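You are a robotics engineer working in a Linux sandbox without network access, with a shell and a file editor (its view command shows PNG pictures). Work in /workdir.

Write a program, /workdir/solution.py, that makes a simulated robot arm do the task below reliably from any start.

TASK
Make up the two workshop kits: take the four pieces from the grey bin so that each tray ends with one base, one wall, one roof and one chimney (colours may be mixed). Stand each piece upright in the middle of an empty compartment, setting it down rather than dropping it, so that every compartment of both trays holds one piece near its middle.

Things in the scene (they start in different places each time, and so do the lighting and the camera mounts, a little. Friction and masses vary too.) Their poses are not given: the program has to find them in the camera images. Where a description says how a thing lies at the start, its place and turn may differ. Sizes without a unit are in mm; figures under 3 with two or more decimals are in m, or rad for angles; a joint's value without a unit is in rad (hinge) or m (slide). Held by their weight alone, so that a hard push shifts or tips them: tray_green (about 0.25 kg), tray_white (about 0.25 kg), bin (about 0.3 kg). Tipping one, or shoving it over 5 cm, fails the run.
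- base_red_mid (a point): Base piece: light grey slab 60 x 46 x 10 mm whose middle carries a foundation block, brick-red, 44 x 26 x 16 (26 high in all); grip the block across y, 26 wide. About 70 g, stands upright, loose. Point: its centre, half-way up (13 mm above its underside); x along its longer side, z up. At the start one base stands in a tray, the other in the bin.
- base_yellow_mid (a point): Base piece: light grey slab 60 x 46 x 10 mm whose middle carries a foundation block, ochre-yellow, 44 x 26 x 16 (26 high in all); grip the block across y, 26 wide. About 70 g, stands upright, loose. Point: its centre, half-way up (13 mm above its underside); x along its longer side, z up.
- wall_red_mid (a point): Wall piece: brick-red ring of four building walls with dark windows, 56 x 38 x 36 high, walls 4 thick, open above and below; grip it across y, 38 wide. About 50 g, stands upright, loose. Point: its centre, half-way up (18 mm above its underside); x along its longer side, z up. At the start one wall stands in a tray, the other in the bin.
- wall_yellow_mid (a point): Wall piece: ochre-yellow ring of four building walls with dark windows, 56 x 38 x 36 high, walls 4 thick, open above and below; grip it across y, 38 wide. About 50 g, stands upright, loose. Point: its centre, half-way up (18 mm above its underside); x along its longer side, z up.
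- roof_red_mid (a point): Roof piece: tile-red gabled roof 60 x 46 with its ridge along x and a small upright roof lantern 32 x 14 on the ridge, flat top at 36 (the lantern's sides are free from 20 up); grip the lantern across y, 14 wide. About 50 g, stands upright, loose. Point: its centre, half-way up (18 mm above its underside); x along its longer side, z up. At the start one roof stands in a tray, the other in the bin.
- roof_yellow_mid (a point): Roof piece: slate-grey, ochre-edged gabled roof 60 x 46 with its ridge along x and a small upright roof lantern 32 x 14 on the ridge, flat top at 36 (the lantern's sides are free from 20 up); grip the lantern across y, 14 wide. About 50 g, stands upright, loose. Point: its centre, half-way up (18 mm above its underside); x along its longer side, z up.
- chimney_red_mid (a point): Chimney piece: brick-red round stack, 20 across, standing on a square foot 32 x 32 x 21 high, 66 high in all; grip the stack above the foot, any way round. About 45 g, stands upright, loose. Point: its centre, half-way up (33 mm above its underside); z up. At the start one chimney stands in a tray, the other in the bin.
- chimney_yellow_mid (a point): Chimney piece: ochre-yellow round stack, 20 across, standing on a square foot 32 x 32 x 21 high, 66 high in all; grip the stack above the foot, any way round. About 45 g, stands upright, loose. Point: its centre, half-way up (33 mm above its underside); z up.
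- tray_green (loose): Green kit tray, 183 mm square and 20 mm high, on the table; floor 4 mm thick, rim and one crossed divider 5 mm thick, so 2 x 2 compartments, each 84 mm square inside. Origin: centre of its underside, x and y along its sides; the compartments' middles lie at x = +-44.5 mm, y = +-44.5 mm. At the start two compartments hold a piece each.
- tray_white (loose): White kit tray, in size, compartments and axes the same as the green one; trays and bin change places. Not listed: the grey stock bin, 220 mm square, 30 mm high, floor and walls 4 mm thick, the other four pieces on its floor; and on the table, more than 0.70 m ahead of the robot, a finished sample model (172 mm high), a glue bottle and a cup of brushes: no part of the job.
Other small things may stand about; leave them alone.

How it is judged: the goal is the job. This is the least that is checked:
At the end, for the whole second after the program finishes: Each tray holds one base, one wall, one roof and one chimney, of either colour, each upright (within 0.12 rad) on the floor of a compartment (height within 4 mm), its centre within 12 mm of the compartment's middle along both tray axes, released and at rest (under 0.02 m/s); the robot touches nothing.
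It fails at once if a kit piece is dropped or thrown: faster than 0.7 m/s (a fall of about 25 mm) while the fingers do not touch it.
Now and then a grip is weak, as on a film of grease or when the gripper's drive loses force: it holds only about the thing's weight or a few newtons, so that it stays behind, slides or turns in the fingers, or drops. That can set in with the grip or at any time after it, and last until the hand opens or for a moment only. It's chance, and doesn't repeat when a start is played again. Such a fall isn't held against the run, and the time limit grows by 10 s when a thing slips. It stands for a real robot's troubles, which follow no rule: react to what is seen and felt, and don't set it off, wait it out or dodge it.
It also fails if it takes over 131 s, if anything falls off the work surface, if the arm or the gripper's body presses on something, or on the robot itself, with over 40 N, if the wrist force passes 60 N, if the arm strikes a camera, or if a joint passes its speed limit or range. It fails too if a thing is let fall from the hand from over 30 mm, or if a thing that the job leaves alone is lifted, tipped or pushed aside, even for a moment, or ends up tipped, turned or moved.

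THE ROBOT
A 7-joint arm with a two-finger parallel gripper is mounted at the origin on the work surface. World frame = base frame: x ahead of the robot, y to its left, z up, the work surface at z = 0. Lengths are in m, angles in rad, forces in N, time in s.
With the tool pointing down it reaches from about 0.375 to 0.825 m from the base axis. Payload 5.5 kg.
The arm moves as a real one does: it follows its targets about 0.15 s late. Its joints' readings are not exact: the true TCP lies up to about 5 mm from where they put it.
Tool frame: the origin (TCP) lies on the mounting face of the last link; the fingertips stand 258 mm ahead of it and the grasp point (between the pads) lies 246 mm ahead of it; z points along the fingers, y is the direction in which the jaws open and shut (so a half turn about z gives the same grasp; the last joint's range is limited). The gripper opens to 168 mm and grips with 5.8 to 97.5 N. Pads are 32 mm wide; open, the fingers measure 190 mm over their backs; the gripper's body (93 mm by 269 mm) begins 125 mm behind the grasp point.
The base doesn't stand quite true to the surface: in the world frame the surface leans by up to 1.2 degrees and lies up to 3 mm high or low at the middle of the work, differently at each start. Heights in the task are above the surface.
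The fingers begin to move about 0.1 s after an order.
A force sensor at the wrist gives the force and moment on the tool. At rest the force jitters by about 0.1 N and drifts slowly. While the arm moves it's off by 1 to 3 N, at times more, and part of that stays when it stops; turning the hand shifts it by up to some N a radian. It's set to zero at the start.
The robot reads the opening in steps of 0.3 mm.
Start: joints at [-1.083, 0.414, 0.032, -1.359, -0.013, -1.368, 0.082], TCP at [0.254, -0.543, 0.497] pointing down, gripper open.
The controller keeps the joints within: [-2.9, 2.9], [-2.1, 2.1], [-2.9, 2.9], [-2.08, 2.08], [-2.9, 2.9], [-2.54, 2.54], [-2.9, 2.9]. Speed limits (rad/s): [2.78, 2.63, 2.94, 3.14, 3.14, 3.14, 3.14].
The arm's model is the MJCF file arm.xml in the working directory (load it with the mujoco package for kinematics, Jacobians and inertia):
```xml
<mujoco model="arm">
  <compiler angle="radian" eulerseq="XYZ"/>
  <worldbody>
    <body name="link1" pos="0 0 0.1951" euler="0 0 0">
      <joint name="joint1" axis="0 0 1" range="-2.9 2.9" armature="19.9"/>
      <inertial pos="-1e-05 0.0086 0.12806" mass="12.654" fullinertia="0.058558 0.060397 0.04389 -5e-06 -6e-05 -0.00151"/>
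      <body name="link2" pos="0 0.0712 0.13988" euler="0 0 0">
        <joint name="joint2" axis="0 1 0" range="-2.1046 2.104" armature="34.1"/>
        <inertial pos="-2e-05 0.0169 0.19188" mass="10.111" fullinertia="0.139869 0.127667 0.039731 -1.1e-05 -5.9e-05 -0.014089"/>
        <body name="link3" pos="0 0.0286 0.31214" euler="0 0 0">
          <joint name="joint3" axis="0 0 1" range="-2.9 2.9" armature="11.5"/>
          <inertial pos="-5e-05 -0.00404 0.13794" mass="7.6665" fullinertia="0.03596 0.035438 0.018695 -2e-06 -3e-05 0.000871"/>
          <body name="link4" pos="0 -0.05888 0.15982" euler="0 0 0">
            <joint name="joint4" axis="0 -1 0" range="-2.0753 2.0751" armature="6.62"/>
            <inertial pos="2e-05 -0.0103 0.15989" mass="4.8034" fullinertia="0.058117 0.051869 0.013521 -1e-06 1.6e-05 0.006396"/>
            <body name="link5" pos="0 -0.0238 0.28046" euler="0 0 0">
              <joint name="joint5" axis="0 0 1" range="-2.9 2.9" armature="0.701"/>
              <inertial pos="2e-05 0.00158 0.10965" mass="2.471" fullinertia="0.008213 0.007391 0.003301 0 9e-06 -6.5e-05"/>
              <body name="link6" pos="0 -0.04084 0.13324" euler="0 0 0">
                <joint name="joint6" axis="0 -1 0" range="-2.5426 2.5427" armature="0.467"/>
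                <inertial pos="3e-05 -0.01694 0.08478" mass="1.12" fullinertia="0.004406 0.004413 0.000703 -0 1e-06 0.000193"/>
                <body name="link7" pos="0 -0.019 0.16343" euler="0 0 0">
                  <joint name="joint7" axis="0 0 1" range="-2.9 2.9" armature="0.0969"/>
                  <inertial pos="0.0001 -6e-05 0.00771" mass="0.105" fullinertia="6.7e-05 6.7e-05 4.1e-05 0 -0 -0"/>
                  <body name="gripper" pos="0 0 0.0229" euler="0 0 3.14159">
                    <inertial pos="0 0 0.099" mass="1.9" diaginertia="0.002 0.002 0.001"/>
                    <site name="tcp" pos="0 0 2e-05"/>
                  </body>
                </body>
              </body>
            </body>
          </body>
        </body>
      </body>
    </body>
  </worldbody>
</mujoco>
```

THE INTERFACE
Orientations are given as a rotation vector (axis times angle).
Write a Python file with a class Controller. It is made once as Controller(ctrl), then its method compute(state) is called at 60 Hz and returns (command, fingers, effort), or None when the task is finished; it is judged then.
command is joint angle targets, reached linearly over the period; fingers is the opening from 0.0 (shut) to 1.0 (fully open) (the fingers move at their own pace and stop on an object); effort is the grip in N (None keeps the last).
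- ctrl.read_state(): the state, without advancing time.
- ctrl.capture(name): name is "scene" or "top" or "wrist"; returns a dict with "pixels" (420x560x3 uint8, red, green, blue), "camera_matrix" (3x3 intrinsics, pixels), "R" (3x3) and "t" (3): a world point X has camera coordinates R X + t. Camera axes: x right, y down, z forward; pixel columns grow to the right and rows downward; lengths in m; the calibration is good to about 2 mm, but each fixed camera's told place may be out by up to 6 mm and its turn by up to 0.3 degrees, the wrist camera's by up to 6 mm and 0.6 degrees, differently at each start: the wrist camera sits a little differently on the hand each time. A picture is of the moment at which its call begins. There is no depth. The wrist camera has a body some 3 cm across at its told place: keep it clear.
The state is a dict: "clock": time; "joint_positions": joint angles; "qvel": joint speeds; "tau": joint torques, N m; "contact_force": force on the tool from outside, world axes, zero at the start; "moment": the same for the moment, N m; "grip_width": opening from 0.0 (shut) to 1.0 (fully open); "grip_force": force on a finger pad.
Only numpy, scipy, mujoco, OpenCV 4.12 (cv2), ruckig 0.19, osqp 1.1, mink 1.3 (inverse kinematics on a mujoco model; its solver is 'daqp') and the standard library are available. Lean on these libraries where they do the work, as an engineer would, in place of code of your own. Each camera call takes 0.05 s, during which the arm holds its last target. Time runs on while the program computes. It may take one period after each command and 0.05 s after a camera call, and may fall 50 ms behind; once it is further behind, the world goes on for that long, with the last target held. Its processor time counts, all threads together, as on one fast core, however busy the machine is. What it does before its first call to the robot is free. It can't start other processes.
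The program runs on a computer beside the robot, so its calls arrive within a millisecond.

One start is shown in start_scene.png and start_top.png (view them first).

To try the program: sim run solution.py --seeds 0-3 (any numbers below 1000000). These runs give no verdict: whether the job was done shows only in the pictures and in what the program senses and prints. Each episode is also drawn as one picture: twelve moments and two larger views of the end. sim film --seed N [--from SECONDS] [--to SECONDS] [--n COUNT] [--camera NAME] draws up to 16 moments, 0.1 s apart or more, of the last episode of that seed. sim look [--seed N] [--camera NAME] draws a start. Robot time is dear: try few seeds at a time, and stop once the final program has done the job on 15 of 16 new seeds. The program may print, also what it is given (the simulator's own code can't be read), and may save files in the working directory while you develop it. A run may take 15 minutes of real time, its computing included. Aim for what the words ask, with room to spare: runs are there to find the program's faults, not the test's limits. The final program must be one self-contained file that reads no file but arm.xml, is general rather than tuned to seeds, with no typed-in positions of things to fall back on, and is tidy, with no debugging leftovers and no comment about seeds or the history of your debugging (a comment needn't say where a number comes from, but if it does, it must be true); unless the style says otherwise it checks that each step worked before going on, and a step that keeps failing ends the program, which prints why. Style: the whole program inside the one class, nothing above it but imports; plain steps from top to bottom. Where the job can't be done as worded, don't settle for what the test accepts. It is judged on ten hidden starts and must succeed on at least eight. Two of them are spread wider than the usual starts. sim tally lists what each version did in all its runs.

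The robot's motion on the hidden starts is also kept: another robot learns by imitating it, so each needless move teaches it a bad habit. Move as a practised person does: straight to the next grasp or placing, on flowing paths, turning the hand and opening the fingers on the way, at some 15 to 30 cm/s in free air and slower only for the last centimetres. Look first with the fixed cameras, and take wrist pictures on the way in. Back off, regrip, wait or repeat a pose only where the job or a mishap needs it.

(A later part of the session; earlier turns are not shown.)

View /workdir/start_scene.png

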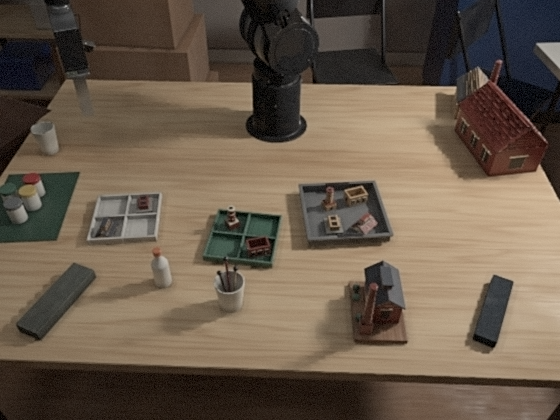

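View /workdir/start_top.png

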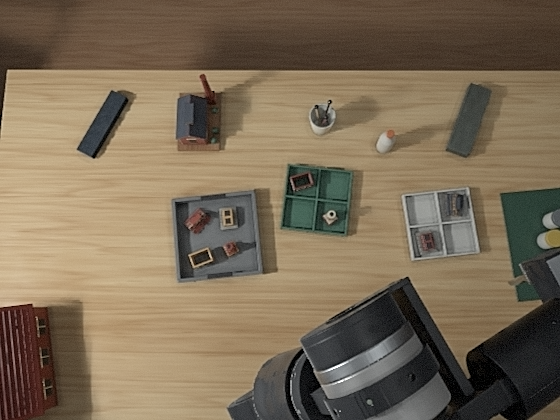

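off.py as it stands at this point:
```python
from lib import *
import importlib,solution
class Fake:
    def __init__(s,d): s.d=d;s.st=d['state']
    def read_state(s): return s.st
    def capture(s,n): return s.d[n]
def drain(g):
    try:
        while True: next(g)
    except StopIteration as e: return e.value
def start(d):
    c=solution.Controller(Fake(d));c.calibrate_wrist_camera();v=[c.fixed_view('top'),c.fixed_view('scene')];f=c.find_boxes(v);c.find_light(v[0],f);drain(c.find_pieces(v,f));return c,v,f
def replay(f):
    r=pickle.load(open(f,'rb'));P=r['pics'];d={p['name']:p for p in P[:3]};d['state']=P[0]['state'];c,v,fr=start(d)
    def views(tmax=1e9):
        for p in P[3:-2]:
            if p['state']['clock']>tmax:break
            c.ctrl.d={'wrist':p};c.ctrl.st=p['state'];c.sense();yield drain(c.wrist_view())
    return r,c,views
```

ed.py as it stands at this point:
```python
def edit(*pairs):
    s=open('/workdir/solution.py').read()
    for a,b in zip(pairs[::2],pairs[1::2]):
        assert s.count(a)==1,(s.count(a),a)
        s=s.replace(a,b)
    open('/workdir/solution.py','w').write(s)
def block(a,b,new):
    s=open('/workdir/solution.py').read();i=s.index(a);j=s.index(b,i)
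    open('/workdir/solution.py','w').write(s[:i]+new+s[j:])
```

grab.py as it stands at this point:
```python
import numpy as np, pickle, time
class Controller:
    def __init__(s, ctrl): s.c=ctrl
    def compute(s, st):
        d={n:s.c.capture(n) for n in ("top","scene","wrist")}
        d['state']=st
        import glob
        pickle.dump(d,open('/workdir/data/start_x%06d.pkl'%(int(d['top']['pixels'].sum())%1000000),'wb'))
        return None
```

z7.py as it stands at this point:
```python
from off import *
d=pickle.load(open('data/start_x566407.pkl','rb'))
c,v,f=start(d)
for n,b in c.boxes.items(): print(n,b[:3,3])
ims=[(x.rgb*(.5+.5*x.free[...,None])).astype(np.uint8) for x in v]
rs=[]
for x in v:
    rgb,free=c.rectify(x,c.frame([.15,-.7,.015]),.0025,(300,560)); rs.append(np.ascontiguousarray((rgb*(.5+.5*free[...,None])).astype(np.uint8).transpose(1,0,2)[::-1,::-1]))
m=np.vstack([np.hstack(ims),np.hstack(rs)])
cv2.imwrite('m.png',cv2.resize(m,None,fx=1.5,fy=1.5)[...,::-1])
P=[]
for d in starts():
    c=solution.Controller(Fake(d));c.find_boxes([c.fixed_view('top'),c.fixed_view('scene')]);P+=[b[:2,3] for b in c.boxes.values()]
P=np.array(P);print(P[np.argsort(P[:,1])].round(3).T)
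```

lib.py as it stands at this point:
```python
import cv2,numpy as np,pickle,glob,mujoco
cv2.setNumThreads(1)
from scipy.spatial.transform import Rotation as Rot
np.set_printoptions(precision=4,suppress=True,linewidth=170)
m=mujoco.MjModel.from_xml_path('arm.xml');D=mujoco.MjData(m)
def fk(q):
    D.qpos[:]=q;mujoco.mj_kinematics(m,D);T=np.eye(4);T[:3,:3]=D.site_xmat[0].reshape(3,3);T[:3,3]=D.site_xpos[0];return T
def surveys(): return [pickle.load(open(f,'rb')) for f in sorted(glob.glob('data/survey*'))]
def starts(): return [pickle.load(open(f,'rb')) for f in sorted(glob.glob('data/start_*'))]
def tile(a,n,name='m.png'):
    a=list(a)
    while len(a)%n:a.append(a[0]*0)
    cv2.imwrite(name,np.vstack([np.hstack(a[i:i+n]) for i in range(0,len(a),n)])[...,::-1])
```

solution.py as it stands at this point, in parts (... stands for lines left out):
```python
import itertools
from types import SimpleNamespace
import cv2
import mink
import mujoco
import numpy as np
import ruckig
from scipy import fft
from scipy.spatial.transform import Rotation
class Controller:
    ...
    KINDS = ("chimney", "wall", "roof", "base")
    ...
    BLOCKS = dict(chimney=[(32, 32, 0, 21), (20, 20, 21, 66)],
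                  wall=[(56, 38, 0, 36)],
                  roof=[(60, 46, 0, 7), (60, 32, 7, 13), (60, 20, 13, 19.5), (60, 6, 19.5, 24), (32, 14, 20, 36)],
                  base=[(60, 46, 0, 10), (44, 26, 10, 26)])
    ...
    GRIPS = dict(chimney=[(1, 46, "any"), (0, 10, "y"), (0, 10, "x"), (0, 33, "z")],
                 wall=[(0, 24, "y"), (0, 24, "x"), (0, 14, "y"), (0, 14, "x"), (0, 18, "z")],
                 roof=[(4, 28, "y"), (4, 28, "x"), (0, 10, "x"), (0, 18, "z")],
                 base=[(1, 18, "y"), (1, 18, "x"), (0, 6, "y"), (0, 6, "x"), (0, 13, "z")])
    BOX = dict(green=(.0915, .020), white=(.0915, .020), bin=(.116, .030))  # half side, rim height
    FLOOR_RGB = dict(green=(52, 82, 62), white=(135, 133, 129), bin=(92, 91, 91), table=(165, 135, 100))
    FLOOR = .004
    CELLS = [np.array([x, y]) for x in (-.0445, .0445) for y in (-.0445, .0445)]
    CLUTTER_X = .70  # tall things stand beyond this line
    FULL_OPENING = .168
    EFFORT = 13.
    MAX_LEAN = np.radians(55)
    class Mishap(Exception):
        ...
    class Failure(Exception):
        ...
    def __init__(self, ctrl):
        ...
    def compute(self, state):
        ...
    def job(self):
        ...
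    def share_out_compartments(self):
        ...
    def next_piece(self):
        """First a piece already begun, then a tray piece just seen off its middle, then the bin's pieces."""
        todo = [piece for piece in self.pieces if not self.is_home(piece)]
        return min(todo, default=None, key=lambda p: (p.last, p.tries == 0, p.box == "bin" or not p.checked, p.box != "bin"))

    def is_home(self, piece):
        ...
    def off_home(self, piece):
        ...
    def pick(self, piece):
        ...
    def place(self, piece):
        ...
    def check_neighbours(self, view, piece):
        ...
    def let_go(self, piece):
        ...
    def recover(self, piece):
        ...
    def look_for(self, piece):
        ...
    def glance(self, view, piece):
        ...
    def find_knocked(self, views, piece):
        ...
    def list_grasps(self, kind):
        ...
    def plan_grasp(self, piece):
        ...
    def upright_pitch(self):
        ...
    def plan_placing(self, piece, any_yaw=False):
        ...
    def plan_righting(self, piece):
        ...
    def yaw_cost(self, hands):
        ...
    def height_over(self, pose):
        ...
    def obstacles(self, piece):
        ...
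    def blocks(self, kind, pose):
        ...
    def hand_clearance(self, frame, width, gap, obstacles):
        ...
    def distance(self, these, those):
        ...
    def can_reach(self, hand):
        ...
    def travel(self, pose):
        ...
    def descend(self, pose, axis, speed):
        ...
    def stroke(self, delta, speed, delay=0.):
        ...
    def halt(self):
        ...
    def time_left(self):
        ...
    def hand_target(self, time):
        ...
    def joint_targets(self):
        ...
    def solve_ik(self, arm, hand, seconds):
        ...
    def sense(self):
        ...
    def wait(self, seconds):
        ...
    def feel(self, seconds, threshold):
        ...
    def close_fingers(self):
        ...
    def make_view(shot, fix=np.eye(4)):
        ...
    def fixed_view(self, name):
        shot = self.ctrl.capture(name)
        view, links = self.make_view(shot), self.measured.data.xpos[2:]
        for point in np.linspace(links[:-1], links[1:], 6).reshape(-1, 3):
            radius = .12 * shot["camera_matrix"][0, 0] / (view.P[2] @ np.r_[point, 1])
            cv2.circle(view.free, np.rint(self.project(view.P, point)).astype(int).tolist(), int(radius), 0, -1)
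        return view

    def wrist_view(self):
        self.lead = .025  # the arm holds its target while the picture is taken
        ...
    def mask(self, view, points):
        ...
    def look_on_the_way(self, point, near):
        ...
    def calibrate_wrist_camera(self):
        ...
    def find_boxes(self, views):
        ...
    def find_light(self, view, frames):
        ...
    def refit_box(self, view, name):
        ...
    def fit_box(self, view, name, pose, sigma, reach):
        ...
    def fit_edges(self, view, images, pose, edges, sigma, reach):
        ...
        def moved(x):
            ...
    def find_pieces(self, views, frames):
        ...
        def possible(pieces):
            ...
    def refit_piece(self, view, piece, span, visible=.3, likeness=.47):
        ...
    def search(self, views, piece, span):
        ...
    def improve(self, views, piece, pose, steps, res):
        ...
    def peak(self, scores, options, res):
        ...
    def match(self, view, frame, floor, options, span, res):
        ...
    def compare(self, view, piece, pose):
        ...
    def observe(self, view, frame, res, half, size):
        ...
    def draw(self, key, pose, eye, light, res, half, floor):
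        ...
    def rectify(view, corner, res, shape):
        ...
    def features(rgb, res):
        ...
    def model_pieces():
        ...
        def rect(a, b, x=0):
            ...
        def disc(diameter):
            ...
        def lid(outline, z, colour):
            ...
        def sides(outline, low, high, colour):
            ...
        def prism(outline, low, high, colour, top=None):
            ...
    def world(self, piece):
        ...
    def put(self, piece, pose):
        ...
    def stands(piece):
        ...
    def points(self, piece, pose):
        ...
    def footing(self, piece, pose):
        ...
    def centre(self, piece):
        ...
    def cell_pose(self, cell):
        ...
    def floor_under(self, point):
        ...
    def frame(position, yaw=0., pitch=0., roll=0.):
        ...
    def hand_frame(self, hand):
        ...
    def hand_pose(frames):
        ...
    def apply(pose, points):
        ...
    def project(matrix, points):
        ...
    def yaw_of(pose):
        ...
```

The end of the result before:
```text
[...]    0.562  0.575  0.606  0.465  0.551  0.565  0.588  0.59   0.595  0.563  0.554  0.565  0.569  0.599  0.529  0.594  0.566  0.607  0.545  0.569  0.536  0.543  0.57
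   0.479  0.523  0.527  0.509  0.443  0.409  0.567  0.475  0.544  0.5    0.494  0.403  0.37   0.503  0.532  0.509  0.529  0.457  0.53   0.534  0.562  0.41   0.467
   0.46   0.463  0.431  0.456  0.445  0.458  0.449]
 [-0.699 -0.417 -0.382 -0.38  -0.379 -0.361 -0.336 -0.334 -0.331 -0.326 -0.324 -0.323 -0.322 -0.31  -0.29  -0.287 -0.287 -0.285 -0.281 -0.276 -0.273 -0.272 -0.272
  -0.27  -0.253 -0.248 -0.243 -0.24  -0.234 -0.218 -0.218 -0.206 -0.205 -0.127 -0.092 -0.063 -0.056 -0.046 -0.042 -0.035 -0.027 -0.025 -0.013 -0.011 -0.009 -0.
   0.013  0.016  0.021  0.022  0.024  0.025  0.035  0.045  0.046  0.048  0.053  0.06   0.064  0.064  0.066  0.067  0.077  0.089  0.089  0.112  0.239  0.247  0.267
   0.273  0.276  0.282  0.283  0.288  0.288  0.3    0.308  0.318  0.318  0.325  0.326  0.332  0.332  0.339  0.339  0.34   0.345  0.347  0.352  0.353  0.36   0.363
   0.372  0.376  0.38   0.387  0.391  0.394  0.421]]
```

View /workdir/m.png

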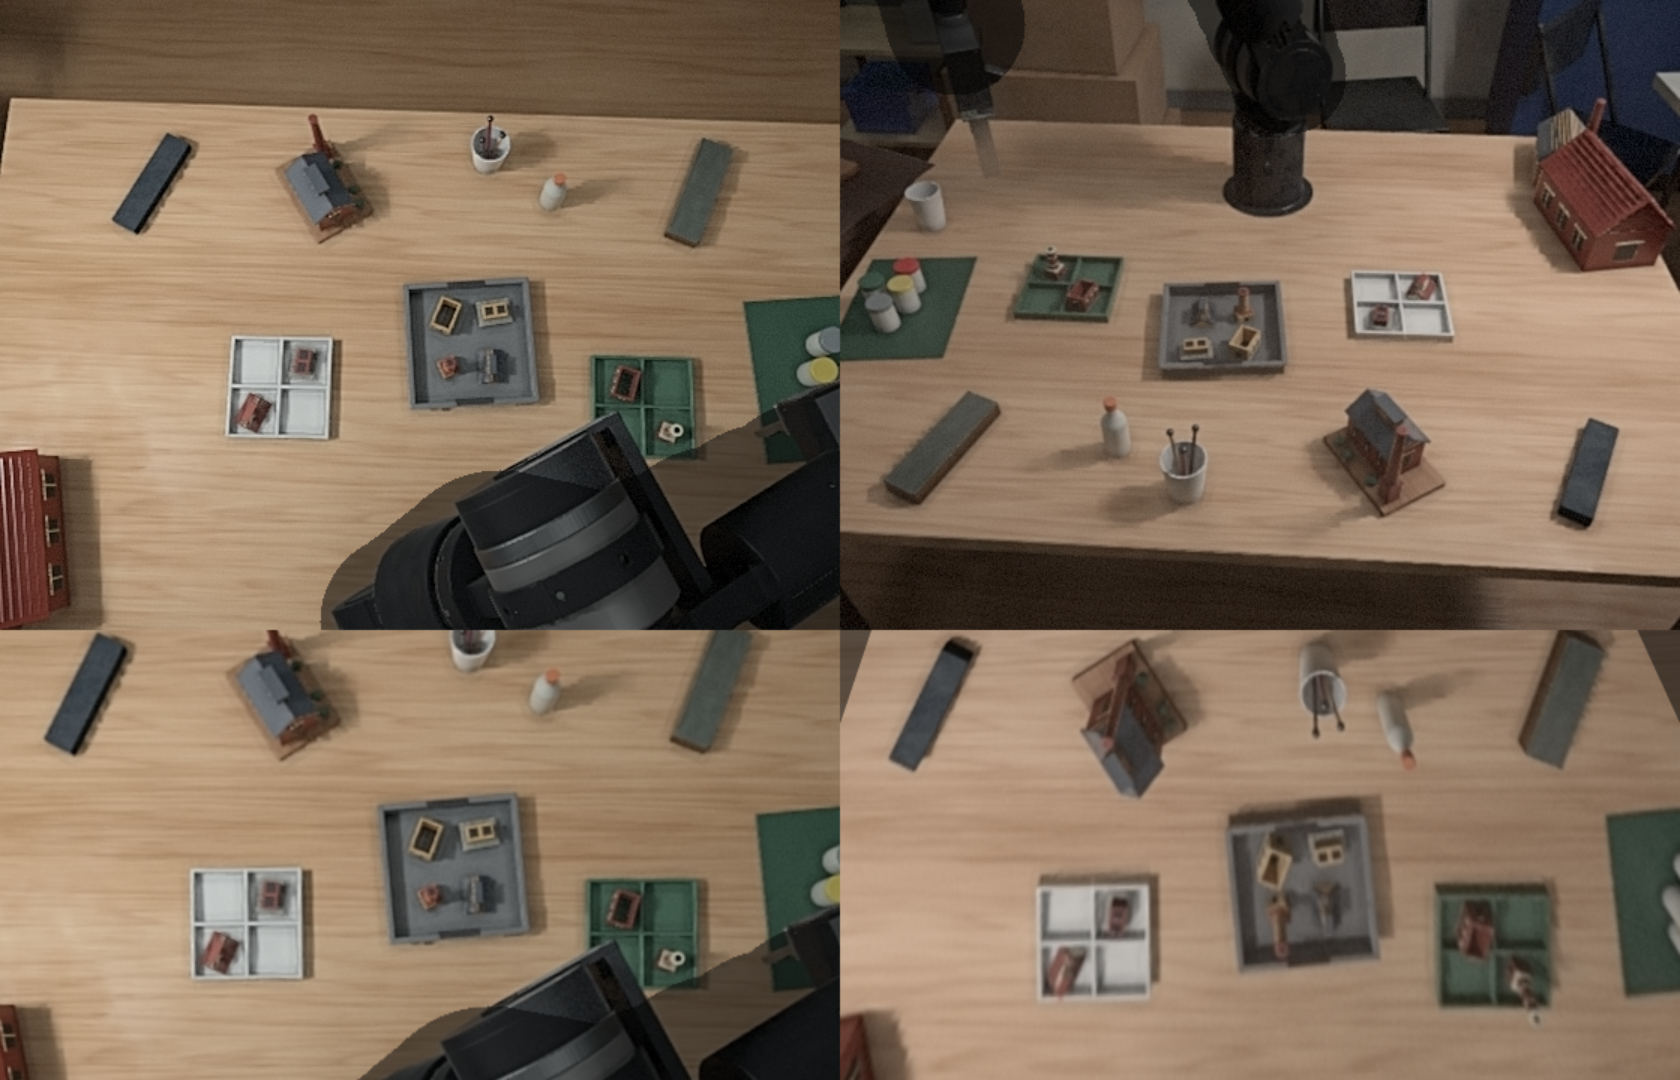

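```bash
cd /workdir && cp solution.py v_final1.py && sed -n 606,648p solution.py && cat > z8.py <<'E'
from off import *
out=[]
for d in starts()[::6]+[pickle.load(open('data/start_x566407.pkl','rb'))]:
    c=solution.Controller(Fake(d)); v=c.fixed_view('top'); im=(v.rgb*1.3).clip(0,255).astype(np.uint8)
    cv2.drawContours(im,cv2.findContours((v.free<.5).astype(np.uint8),cv2.RETR_LIST,cv2.CHAIN_APPROX_NONE)[0],-1,(255,0,0),1)
    for k,p in enumerate(c.measured.data.xpos):
        u=c.project(v.P,p).astype(int); cv2.circle(im,u.tolist(),3,(0,255,0),-1); cv2.putText(im,str(k),u.tolist(),0,.5,(255,255,0))
    out.append(cv2.resize(im[190:,190:],None,fx=1.6,fy=1.6))
tile(out,3); print(c.measured.data.xpos)
E
OMP_NUM_THREADS=1 python z8.py
```

View /workdir/m.png

```text

    # ---------------------------------------------------------------- finding the trays and the bin

    def find_boxes(self, views):
        """Finds three squares that are not wood. Returns each one's pose as every view sees it."""
        res, corner, shape = .005, np.array([.15, -.70]), (150, 280)
        maps, weight = 0, 1e-3
        for view in views:
            rgb, free = self.rectify(view, self.frame([*corner, .015]), res, shape)
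            wood = np.median(rgb.reshape(-1, 3), axis=0)
            total = rgb.sum(axis=2) + 20
            warmth = (rgb[..., 0] - rgb[..., 2]) / total * (wood.sum() + 20) / (wood[0] - wood[2])
            light = total / wood.sum()
            plain = np.clip((.7 - warmth) * 4, 0, 1)
            green = np.clip(((rgb[..., 1] - rgb[..., 0]) / total - .02) * 30, 0, 1)
            maps = maps + free * np.array([plain + green,
                                           plain * (1 + (1 - green) * np.clip(3 * light - 1.8, -1, 2)),
                                           plain * (1 + (1 - green) * np.clip(8 * light - 2, 0, 1))])
            weight = weight + free
        maps = (maps / weight).astype(np.float32)

        y, x = np.mgrid[-36:37, -36:37] * res
        frames = {}
        for name, likeness in zip(self.BOX, maps):
            half, best = self.BOX[name][0], (-np.inf,)
            for yaw in np.radians(np.arange(-45, 45, 5)):
                out = np.maximum(abs(x * np.cos(yaw) + y * np.sin(yaw)), abs(y * np.cos(yaw) - x * np.sin(yaw))) - half
                inside, ring = (out < 0) * (1 + 2 * (out > -.012)), (out > 0) & (out < .016)
                kernel = (inside / inside.sum() - ring / ring.sum()).astype(np.float32)
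                _, score, _, spot = cv2.minMaxLoc(cv2.filter2D(likeness, -1, kernel))
                best = max(best, (score, spot, yaw))
            score, spot, yaw = best
            if score < .5:
                raise self.Failure(f"the {name} container is not in sight")
            for other in maps:
                cv2.circle(other, spot, int(half / res), 0, -1)
            rough = self.frame([*corner + res * np.array(spot), 0], yaw)
            fits = [self.fit_box(view, name, rough, [.02, .02, .001, .001, .001, .1], 7) for view in views]
            frames[name] = [pose for pose, _ in fits]
            self.boxes[name] = frames[name][0] if fits[0][1] > .6 else frames[name][1]
        return frames

    def find_light(self, view, frames):
[[ 0.      0.      0.    ]
 [ 0.      0.      0.1951]
 [ 0.0629  0.0333  0.335 ]
 [ 0.1471 -0.0644  0.6207]
 [ 0.126  -0.1503  0.7662]
 [ 0.2417 -0.4005  0.7093]
 [ 0.271  -0.5341  0.6824]
 [ 0.2544 -0.5434  0.519 ]
 [ 0.2544 -0.5434  0.4961]]
```

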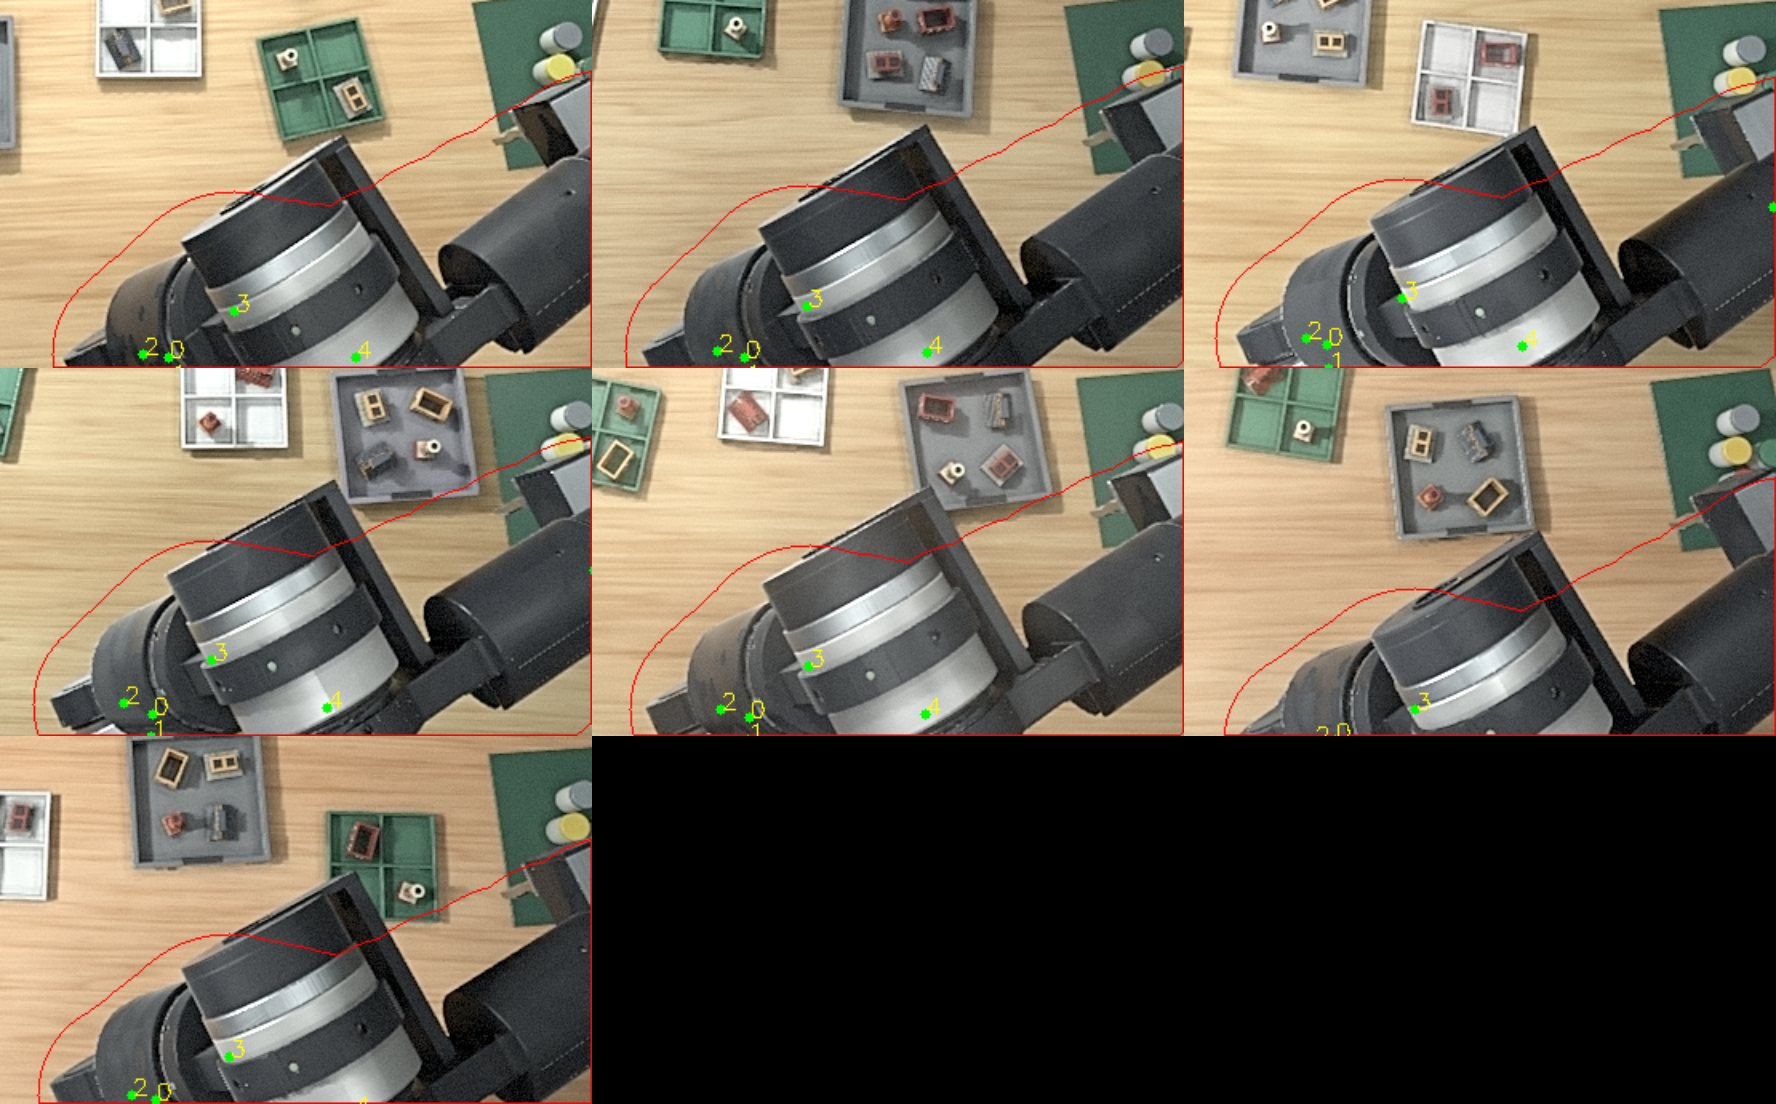

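```bash
cd /workdir && python - <<'E'
from ed import *
edit('''            radius = .12 * shot''','''            radius = .10 * shot''',
'''int(radius), 0, -1)
        return view
''','''int(radius), 0, -1)
        elbow = self.measured.get_transform_frame_to_world("link4", "body").as_matrix()
        self.mask(view, self.apply(elbow, np.array(list(itertools.product((-.07, .07), (0, .14), (-.07, .085))))))
        return view
''')
E
OMP_NUM_THREADS=1 python z8.py >/dev/null
```

View /workdir/m.png

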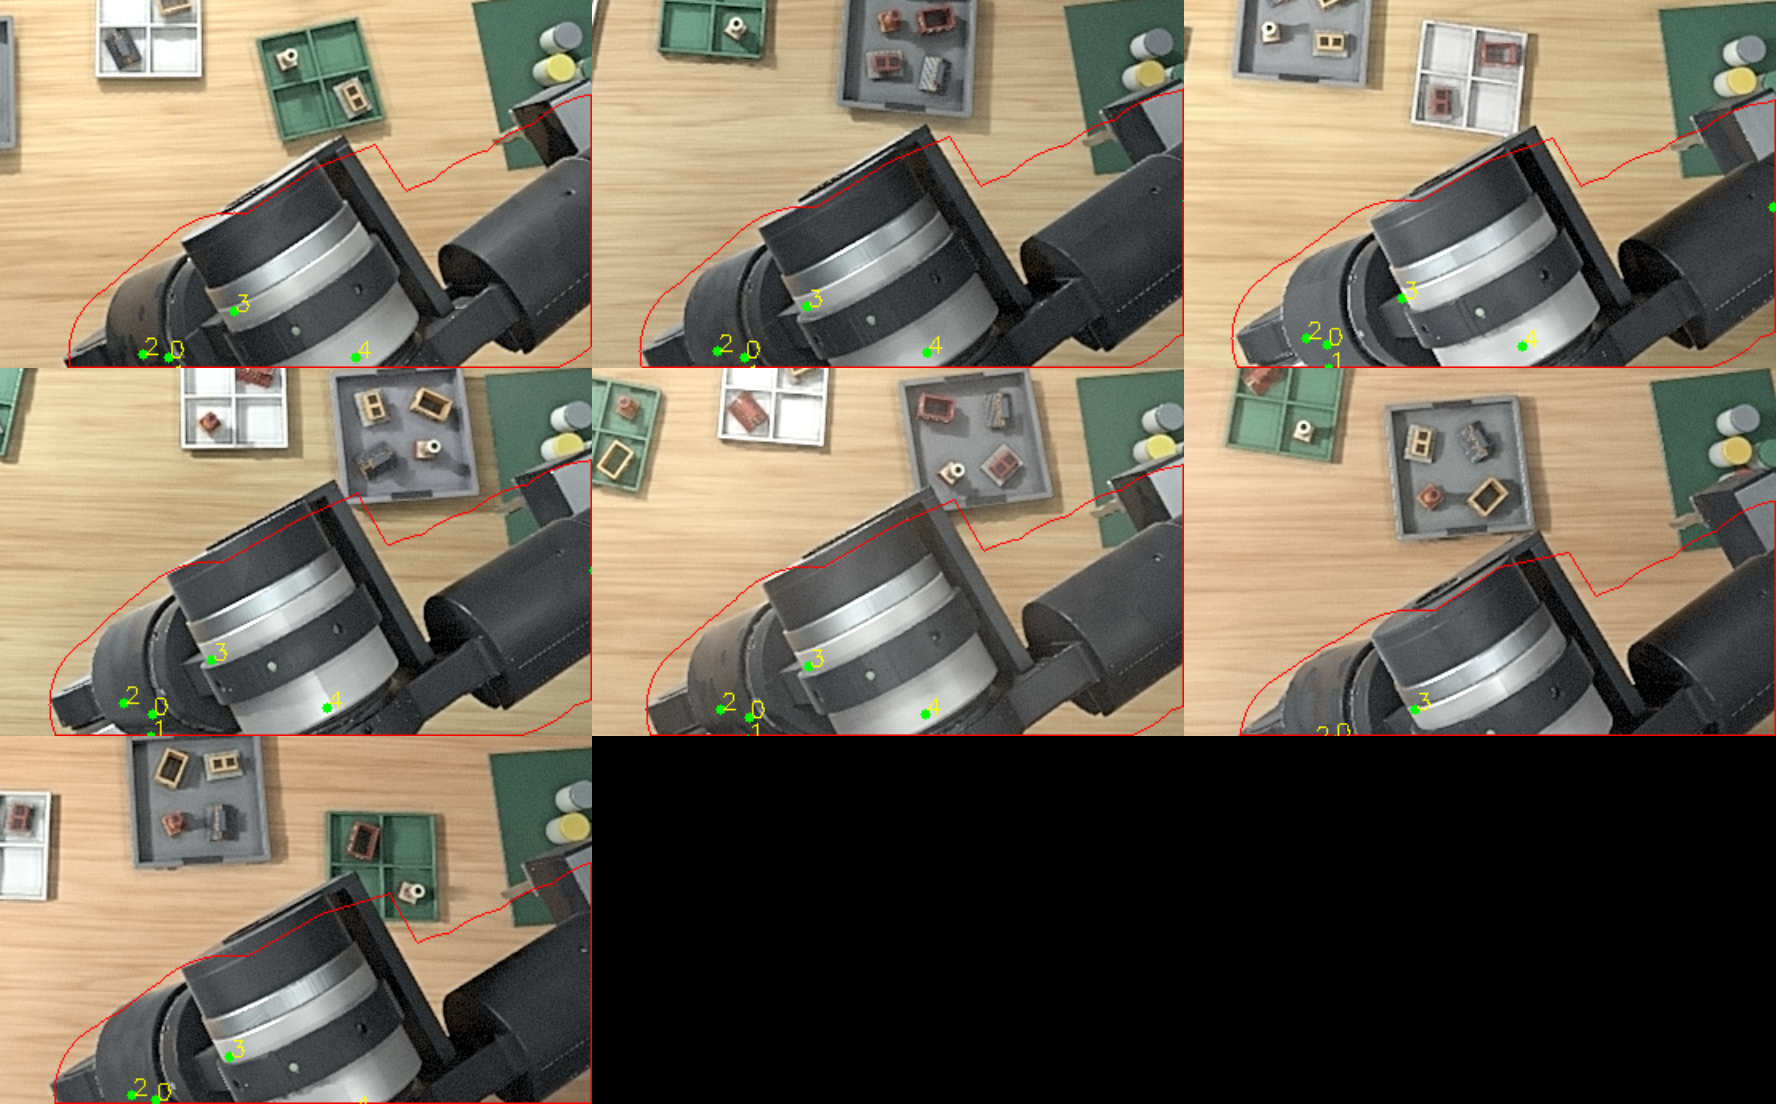

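```bash
cd /workdir && python - <<'E'
from ed import *
edit('(-.07, .07), (0, .14), (-.07, .085)','(-.05, .05), (0, .162), (-.06, .083)',
'cv2.filter2D(likeness, -1, kernel))','cv2.filter2D(likeness, -1, kernel, borderType=cv2.BORDER_REPLICATE))')
E
cat > z9.py <<'E'
from off import *
import inspect,textwrap
src=textwrap.dedent(inspect.getsource(solution.Controller.find_boxes))
src=src.replace("        half, best = self.BOX[name][0], (-np.inf,)\n","        half, best = self.BOX[name][0], (-np.inf,); S=-9\n")
src=src.replace("            best = max(best","            S=np.maximum(S,cv2.filter2D(likeness, -1, kernel, borderType=cv2.BORDER_REPLICATE))\n            best = max(best")
src=src.replace("        frames[name] = [","        cv2.circle(S,spot,18,-9,-1); _,s2,_,sp=cv2.minMaxLoc(S); R.append((name,score,s2,fits[0][1],fits[1][1],*(corner+res*np.array(sp)),np.linalg.norm((fits[0][0]-fits[1][0])[:2,3])*1000))\n        frames[name] = [")
R=[];exec(src);solution.Controller.find_boxes=find_boxes
for d in starts():
    c=solution.Controller(Fake(d));c.find_boxes([c.fixed_view('top'),c.fixed_view('scene')])
for n in ('green','white','bin'):
    a=np.array([r[1:] for r in R if r[0]==n]); print(n,'min',a.min(0).round(2),'max',a.max(0).round(2)); print(a[np.argsort(a[:,0]-a[:,1])[:4]].round(2))
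E
OMP_NUM_THREADS=1 python z9.py
```

```text
green min [ 0.84  0.69  1.    0.79  0.5  -0.68  0.22] max [ 1.49  0.98  1.06  1.    0.53 -0.65 29.87]
[[ 0.84  0.8   1.01  0.97  0.5  -0.66 29.87]
 [ 1.13  0.92  1.    0.93  0.5  -0.67 10.51]
 [ 1.18  0.95  1.    0.95  0.5  -0.67 23.59]
 [ 1.14  0.88  1.    0.99  0.51 -0.67 21.57]]
white min [ 1.34  0.52  1.    0.69  0.32 -0.68  1.91] max [ 2.09  0.83  1.04  1.    0.66  0.42 36.15]
[[ 1.42  0.79  1.    1.    0.56  0.32  1.91]
 [ 1.34  0.65  1.03  0.93  0.5  -0.68 11.86]
 [ 1.48  0.76  1.    0.97  0.53  0.36 15.25]
 [ 1.56  0.79  1.04  0.95  0.46  0.42  5.65]]
bin min [ 1.02  0.56  1.    0.64  0.37 -0.7   2.28] max [ 1.46  0.75  1.03  1.    0.62  0.42 30.44]
[[ 1.02  0.68  1.    0.75  0.43 -0.7  30.44]
 [ 1.11  0.68  1.    0.9   0.45  0.34 11.24]
 [ 1.09  0.64  1.    0.96  0.44 -0.7  17.86]
 [ 1.06  0.6   1.    0.98  0.41 -0.07 24.59]]
```

```bash
cd /workdir && for v in "2 0 .016" "2 .005 .021" "2 .008 .028" "3 .008 .024"; do set -- $v; echo "== $v"; sed "s|^R=\[\];|src=src.replace('- ring / ring.sum()','- $1 * ring / ring.sum()').replace('(out > 0) \& (out < .016)','(out > $2) \& (out < $3)').replace('score < .5','score < -9');R=[];|; s/\[:4\]/[:2]/" z9.py > z10.py; OMP_NUM_THREADS=1 python z10.py; done
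```

```text
== 2 0 .016
green min [ 0.51  0.29  1.    0.79  0.41 -0.67  0.45] max [ 1.29  0.7   1.06  1.    0.78  0.54 29.87]
[[ 0.51  0.36  1.01  0.97  0.41  0.29 29.87]
 [ 0.95  0.57  1.03  1.    0.47  0.03 10.9 ]]
white min [ 0.62  0.22  1.    0.69  0.4  -0.5   1.91] max [ 1.68  0.47  1.04  1.    0.82  0.56 36.15]
[[ 0.62  0.46  1.    0.97  0.8  -0.19 15.25]
 [ 0.77  0.26  1.03  0.93  0.78 -0.5  12.08]]
bin min [ 0.58  0.34  1.    0.64  0.4  -0.58  2.28] max [ 1.24  0.5   1.03  1.    0.84  0.64 30.44]
[[ 0.6   0.42  1.    1.    0.44 -0.31  8.14]
 [ 0.62  0.42  1.    1.    0.58 -0.01 14.52]]
== 2 .005 .021
green min [ 0.88  0.54  1.    0.79  0.41 -0.68  0.22] max [ 1.68  0.92  1.08  1.    0.64  0.38 29.85]
[[ 0.88  0.54  1.01  0.97  0.41  0.29 29.85]
 [ 1.2   0.78  1.    0.93  0.52  0.34 10.51]]
white min [ 1.48  0.26  1.    0.7   0.4  -0.53  1.91] max [ 2.45  0.72  1.04  1.    0.82  0.56 36.15]
[[ 1.51  0.49  1.    0.97  0.8  -0.2  15.25]
 [ 1.53  0.41  1.    0.97  0.76 -0.15 15.75]]
bin min [ 0.99  0.37  1.    0.64  0.36 -0.57  2.28] max [ 1.65  0.57  1.03  1.    0.84  0.42 30.44]
[[ 1.05  0.5   1.    0.9   0.45  0.34 11.24]
 [ 0.99  0.42  1.    0.98  0.4   0.3  24.59]]
== 2 .008 .028
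green min [ 1.04  0.57  1.    0.79  0.41 -0.38  0.22] max [ 1.72  0.92  1.08  1.    0.64  0.39 30.22]
[[ 1.22  0.87  1.    0.93  0.52  0.34 10.51]
 [ 1.25  0.84  1.    1.    0.48 -0.28  6.12]]
white min [ 1.55  0.27  1.    0.7   0.4  -0.37  1.91] max [ 2.47  0.91  1.04  1.    0.8   0.4  36.15]
[[ 2.13  0.91  1.    0.95  0.49 -0.37  6.79]
 [ 1.58  0.35  1.    0.91  0.56 -0.36 15.2 ]]
bin min [ 1.13  0.39  1.    0.64  0.34 -0.57  1.56] max [ 1.73  0.61  1.03  1.    0.82  0.64 30.44]
[[ 1.14  0.5   1.    0.88  0.48  0.28 11.8 ]
 [ 1.17  0.51  1.    0.9   0.45  0.34 12.4 ]]
== 3 .008 .024
green min [ 0.93  0.45  1.    0.79  0.41 -0.38  0.22] max [ 1.71  0.92  1.08  1.    0.65  0.39 30.22]
[[ 1.21  0.85  1.    0.93  0.52  0.34 10.51]
 [ 1.31  0.9   1.    0.98  0.52 -0.38 10.47]]
white min [ 1.3   0.27  1.    0.7   0.4  -0.55  2.04] max [ 2.47  0.63  1.04  1.    0.8   0.56 36.15]
[[ 1.3   0.27  1.    0.99  0.74  0.24 36.15]
 [ 1.4   0.34  1.    0.91  0.56 -0.36 15.2 ]]
bin min [ 0.86  0.37  1.    0.64  0.39 -0.58  1.56] max [ 1.72  0.48  1.03  1.    0.84  0.64 30.44]
[[ 0.91  0.48  1.    0.9   0.52 -0.29 12.4 ]
 [ 0.86  0.37  1.    0.88  0.81  0.64 11.8 ]]
```

```bash
cd /workdir && python - <<'E'
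from ed import *
edit('''(out > 0) & (out < .016)''','''(out > .007) & (out < .026)''',
'- ring / ring.sum()','- 2 * ring / ring.sum()',
'np.mgrid[-36:37, -36:37]','np.mgrid[-38:39, -38:39]',
'np.array([plain + green,','np.array([.5 * plain + 1.5 * green,',
'''"""Finds three squares that are not wood. Returns''','''"""Finds three squares with bare wood all round them. Returns''',
'''            if score < .5:
                raise self.Failure(f"the {name} container is not in sight")
''','',
'''            frames[name] = [pose for pose, _ in fits]
''','''            if score < .3 or max(support for _, support in fits) < .6:
                raise self.Failure(f"the {name} container is not in sight")
            frames[name] = [pose for pose, _ in fits]
''',
'''        """First a piece already begun, then a tray piece just seen off its middle, then the bin's pieces."""
        todo = [piece for piece in self.pieces if not self.is_home(piece)]
        return min(todo, default=None, key=lambda p: (p.last, p.tries == 0, p.box == "bin" or not p.checked, p.box != "bin"))
''','''        """First a piece already begun, then one off its middle in the tray just served, then the bin's pieces."""
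        todo = [piece for piece in self.pieces if not self.is_home(piece)]
        unfilled = {piece.home[0] for piece in todo if piece.box == "bin"}
        return min(todo, default=None, key=lambda p: (
            p.last, p.tries == 0, p.box == "bin" or (p.box in unfilled and not p.checked), p.box != "bin"))
''')
E
sed -i 's/\[:4\]/[:3]/' z9.py; OMP_NUM_THREADS=1 python z9.py
cat > z11.py <<'E'
from off import *
import time
rng=np.random.default_rng(0); bad=0; n=0; errs=[]
for i,d in enumerate(starts()):
    t=time.process_time(); c0,v,f=start(d); t=time.process_time()-t
    name=min(c0.boxes,key=lambda n:c0.boxes[n][1,3]); b=c0.boxes[name]
    for cut in (0.,.05):
        c=solution.Controller(Fake(d)); v=[c.fixed_view('top'),c.fixed_view('scene')]
        a=rng.uniform(-.7,.7); F=c.frame(b[:3,3],a)
        c.mask(v[0],c.apply(F,np.array([[cut,.2,0],[cut,-.2,0],[-.3,.2,0],[-.3,-.2,0]])))
        v[0].rgb[v[0].free<.5]=50; v[0].smooth[v[0].free<.5]=50
        n+=1
        try:
            f=c.find_boxes(v);c.find_light(v[0],f);drain(c.find_pieces(v,f))
        except Exception as e: print(i,cut,name,repr(e)); bad+=1; continue
        eb=max(np.linalg.norm((c.boxes[k]-c0.boxes[k])[:2,3]) for k in c.boxes)*1000
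        ep=max(np.linalg.norm((p.pose-q.pose)[:2,3])*1000+1000*(p.box!=q.box) for p,q in zip(c.pieces,c0.pieces)); ec=sum(p.colour!=q.colour for p,q in zip(c.pieces,c0.pieces))
        errs.append((eb,ep))
        if eb>6 or ep>9 or ec: print(i,cut,name,'box %.0f piece %.0f colour %d'%(eb,ep,ec)); bad+=1
print(bad,n,t,np.median(errs,0))
E
OMP_NUM_THREADS=1 python z11.py
```

```text
green min [ 0.93  0.41  1.    0.78  0.47 -0.68  0.22] max [ 1.67  0.73  1.08  1.    0.53  0.03 29.87]
[[ 1.08  0.7   1.    0.93  0.5  -0.68 10.51]
 [ 0.93  0.48  1.01  0.97  0.5  -0.66 29.87]
 [ 1.15  0.65  1.    0.99  0.5  -0.67  0.22]]
white min [ 1.55  0.27  1.    0.7   0.4  -0.37  1.91] max [ 2.47  0.88  1.04  1.    0.8   0.38 36.15]
[[ 2.12  0.88  1.    0.95  0.49 -0.37  6.79]
 [ 1.58  0.33  1.    0.91  0.56 -0.36 15.2 ]
 [ 1.55  0.27  1.    0.99  0.74  0.24 36.15]]
bin min [ 1.09  0.38  1.    0.64  0.34 -0.57  2.28] max [ 1.72  0.6   1.03  1.    0.82  0.64 30.44]
[[ 1.11  0.51  1.    0.9   0.45  0.34 11.24]
 [ 1.14  0.49  1.    0.88  0.48  0.27 11.8 ]
 [ 1.09  0.42  1.    0.98  0.41 -0.07 24.59]]
3 0.0 white box 0 piece 10 colour 0
13 0.05 bin box 1 piece 142 colour 0
28 0.0 white box 1 piece 76 colour 2
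29 0.0 white box 1 piece 105 colour 0
4 66 1.9098917900000174 [0.7531 2.5   ]
```

```bash
cd /workdir && ls data/start_* > known.txt; sim run grab.py --seeds 200-223 | tail -1; OMP_NUM_THREADS=1 python z9.py; cat > z12.py <<'E'
from off import *
known=open('known.txt').read().split(); out=[]
for fn in [f for f in sorted(glob.glob('data/start_*')) if f not in known]+['data/start_x566407.pkl']:
    d=pickle.load(open(fn,'rb')); c,v,f=start(d); ims=[]
    for name in c.BOX:
        res=.00125; F=f[name][0]
        rgb,_=c.rectify(v[0],F@c.frame([-.12,-.12,.02]),res,(192,192)); im=(rgb*1.15).clip(0,255).astype(np.uint8)
        for p in c.pieces:
            if p.box==name:
                L,W=c.BLOCKS[p.kind][0][:2]; q=c.apply(p.pose,np.array([[L,W,0],[-L,W,0],[-L,-W,0],[L,-W,0]])/2000*1.2)
                u=((q[:,:2]+.12)/res).astype(np.int32); cv2.polylines(im,[u],True,dict(chimney=(0,255,255),wall=(255,0,255),roof=(0,0,255),base=(0,255,0))[p.kind],1)
                cv2.putText(im,p.colour[0],u.min(0).tolist(),0,.45,(255,255,0))
        ims.append(im)
    out.append(np.hstack(ims+[ims[0][:,:8]*0])); print(fn[-10:-4],'%.2f'%c.pad_support,[round(c.off_home(p)*1000) for p in c.pieces[4:]],end='; ')
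tile(out,4)
E
OMP_NUM_THREADS=1 python z12.py
```

View /workdir/m.png

```text
24 run
green min [ 0.93  0.41  1.    0.78  0.47 -0.68  0.22] max [ 1.67  0.73  1.08  1.    0.53  0.03 29.87]
[[ 1.06  0.71  1.    0.94  0.5  -0.68 16.44]
 [ 1.08  0.7   1.    0.93  0.5  -0.68 10.51]
 [ 0.93  0.48  1.01  0.97  0.5  -0.66 29.87]]
white min [ 1.48  0.27  0.99  0.65  0.4  -0.68  1.91] max [ 2.47  0.88  1.04  1.    0.8   0.39 36.15]
[[ 1.77  0.74  1.    0.76  0.47  0.17 16.9 ]
 [ 1.48  0.36  0.99  0.97  0.78 -0.17 15.53]
 [ 1.84  0.72  1.    0.99  0.43 -0.4  12.08]]
bin min [ 0.9   0.38  1.    0.64  0.34 -0.58  1.63] max [ 1.72  0.6   1.04  1.    0.84  0.64 30.44]
[[ 0.9   0.53  1.    1.    0.41 -0.34 19.54]
 [ 1.03  0.44  1.    0.82  0.83 -0.42 14.19]
 [ 1.11  0.51  1.    0.9   0.45  0.34 11.24]]
041158 1.00 [5, 2, 8, 2]; 044246 1.00 [4, 2, 5, 1]; 091691 0.99 [4, 3, 1, 3]; 092507 1.00 [2, 5, 1, 7]; 189197 0.96 [3, 6, 2, 3]; 192292 0.82 [2, 9, 5, 5]; 236956 1.00 [2, 6, 5, 5]; 291089 1.00 [10, 4, 3, 6]; 356804 1.00 [2, 2, 5, 2]; 372655 1.00 [3, 5, 3, 3]; 377298 0.98 [6, 4, 6, 3]; 455372 0.90 [5, 2, 2, 5]; 557723 1.00 [3, 8, 5, 3]; 668201 0.99 [2, 3, 2, 4]; 691027 1.00 [6, 3, 5, 5]; 774573 1.00 [5, 1, 4, 5]; 789753 1.00 [3, 3, 7, 4]; 818136 0.96 [4, 13, 5, 5]; 845006 0.98 [3, 5, 3, 4]; 905557 0.96 [5, 4, 5, 3]; 925938 1.00 [2, 5, 7, 3]; 926254 0.99 [5, 1, 6, 2]; 967840 1.00 [3, 5, 2, 5]; 999923 0.86 [5, 3, 5, 5]; 566407 0.91 [2, 12, 1, 3];
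```

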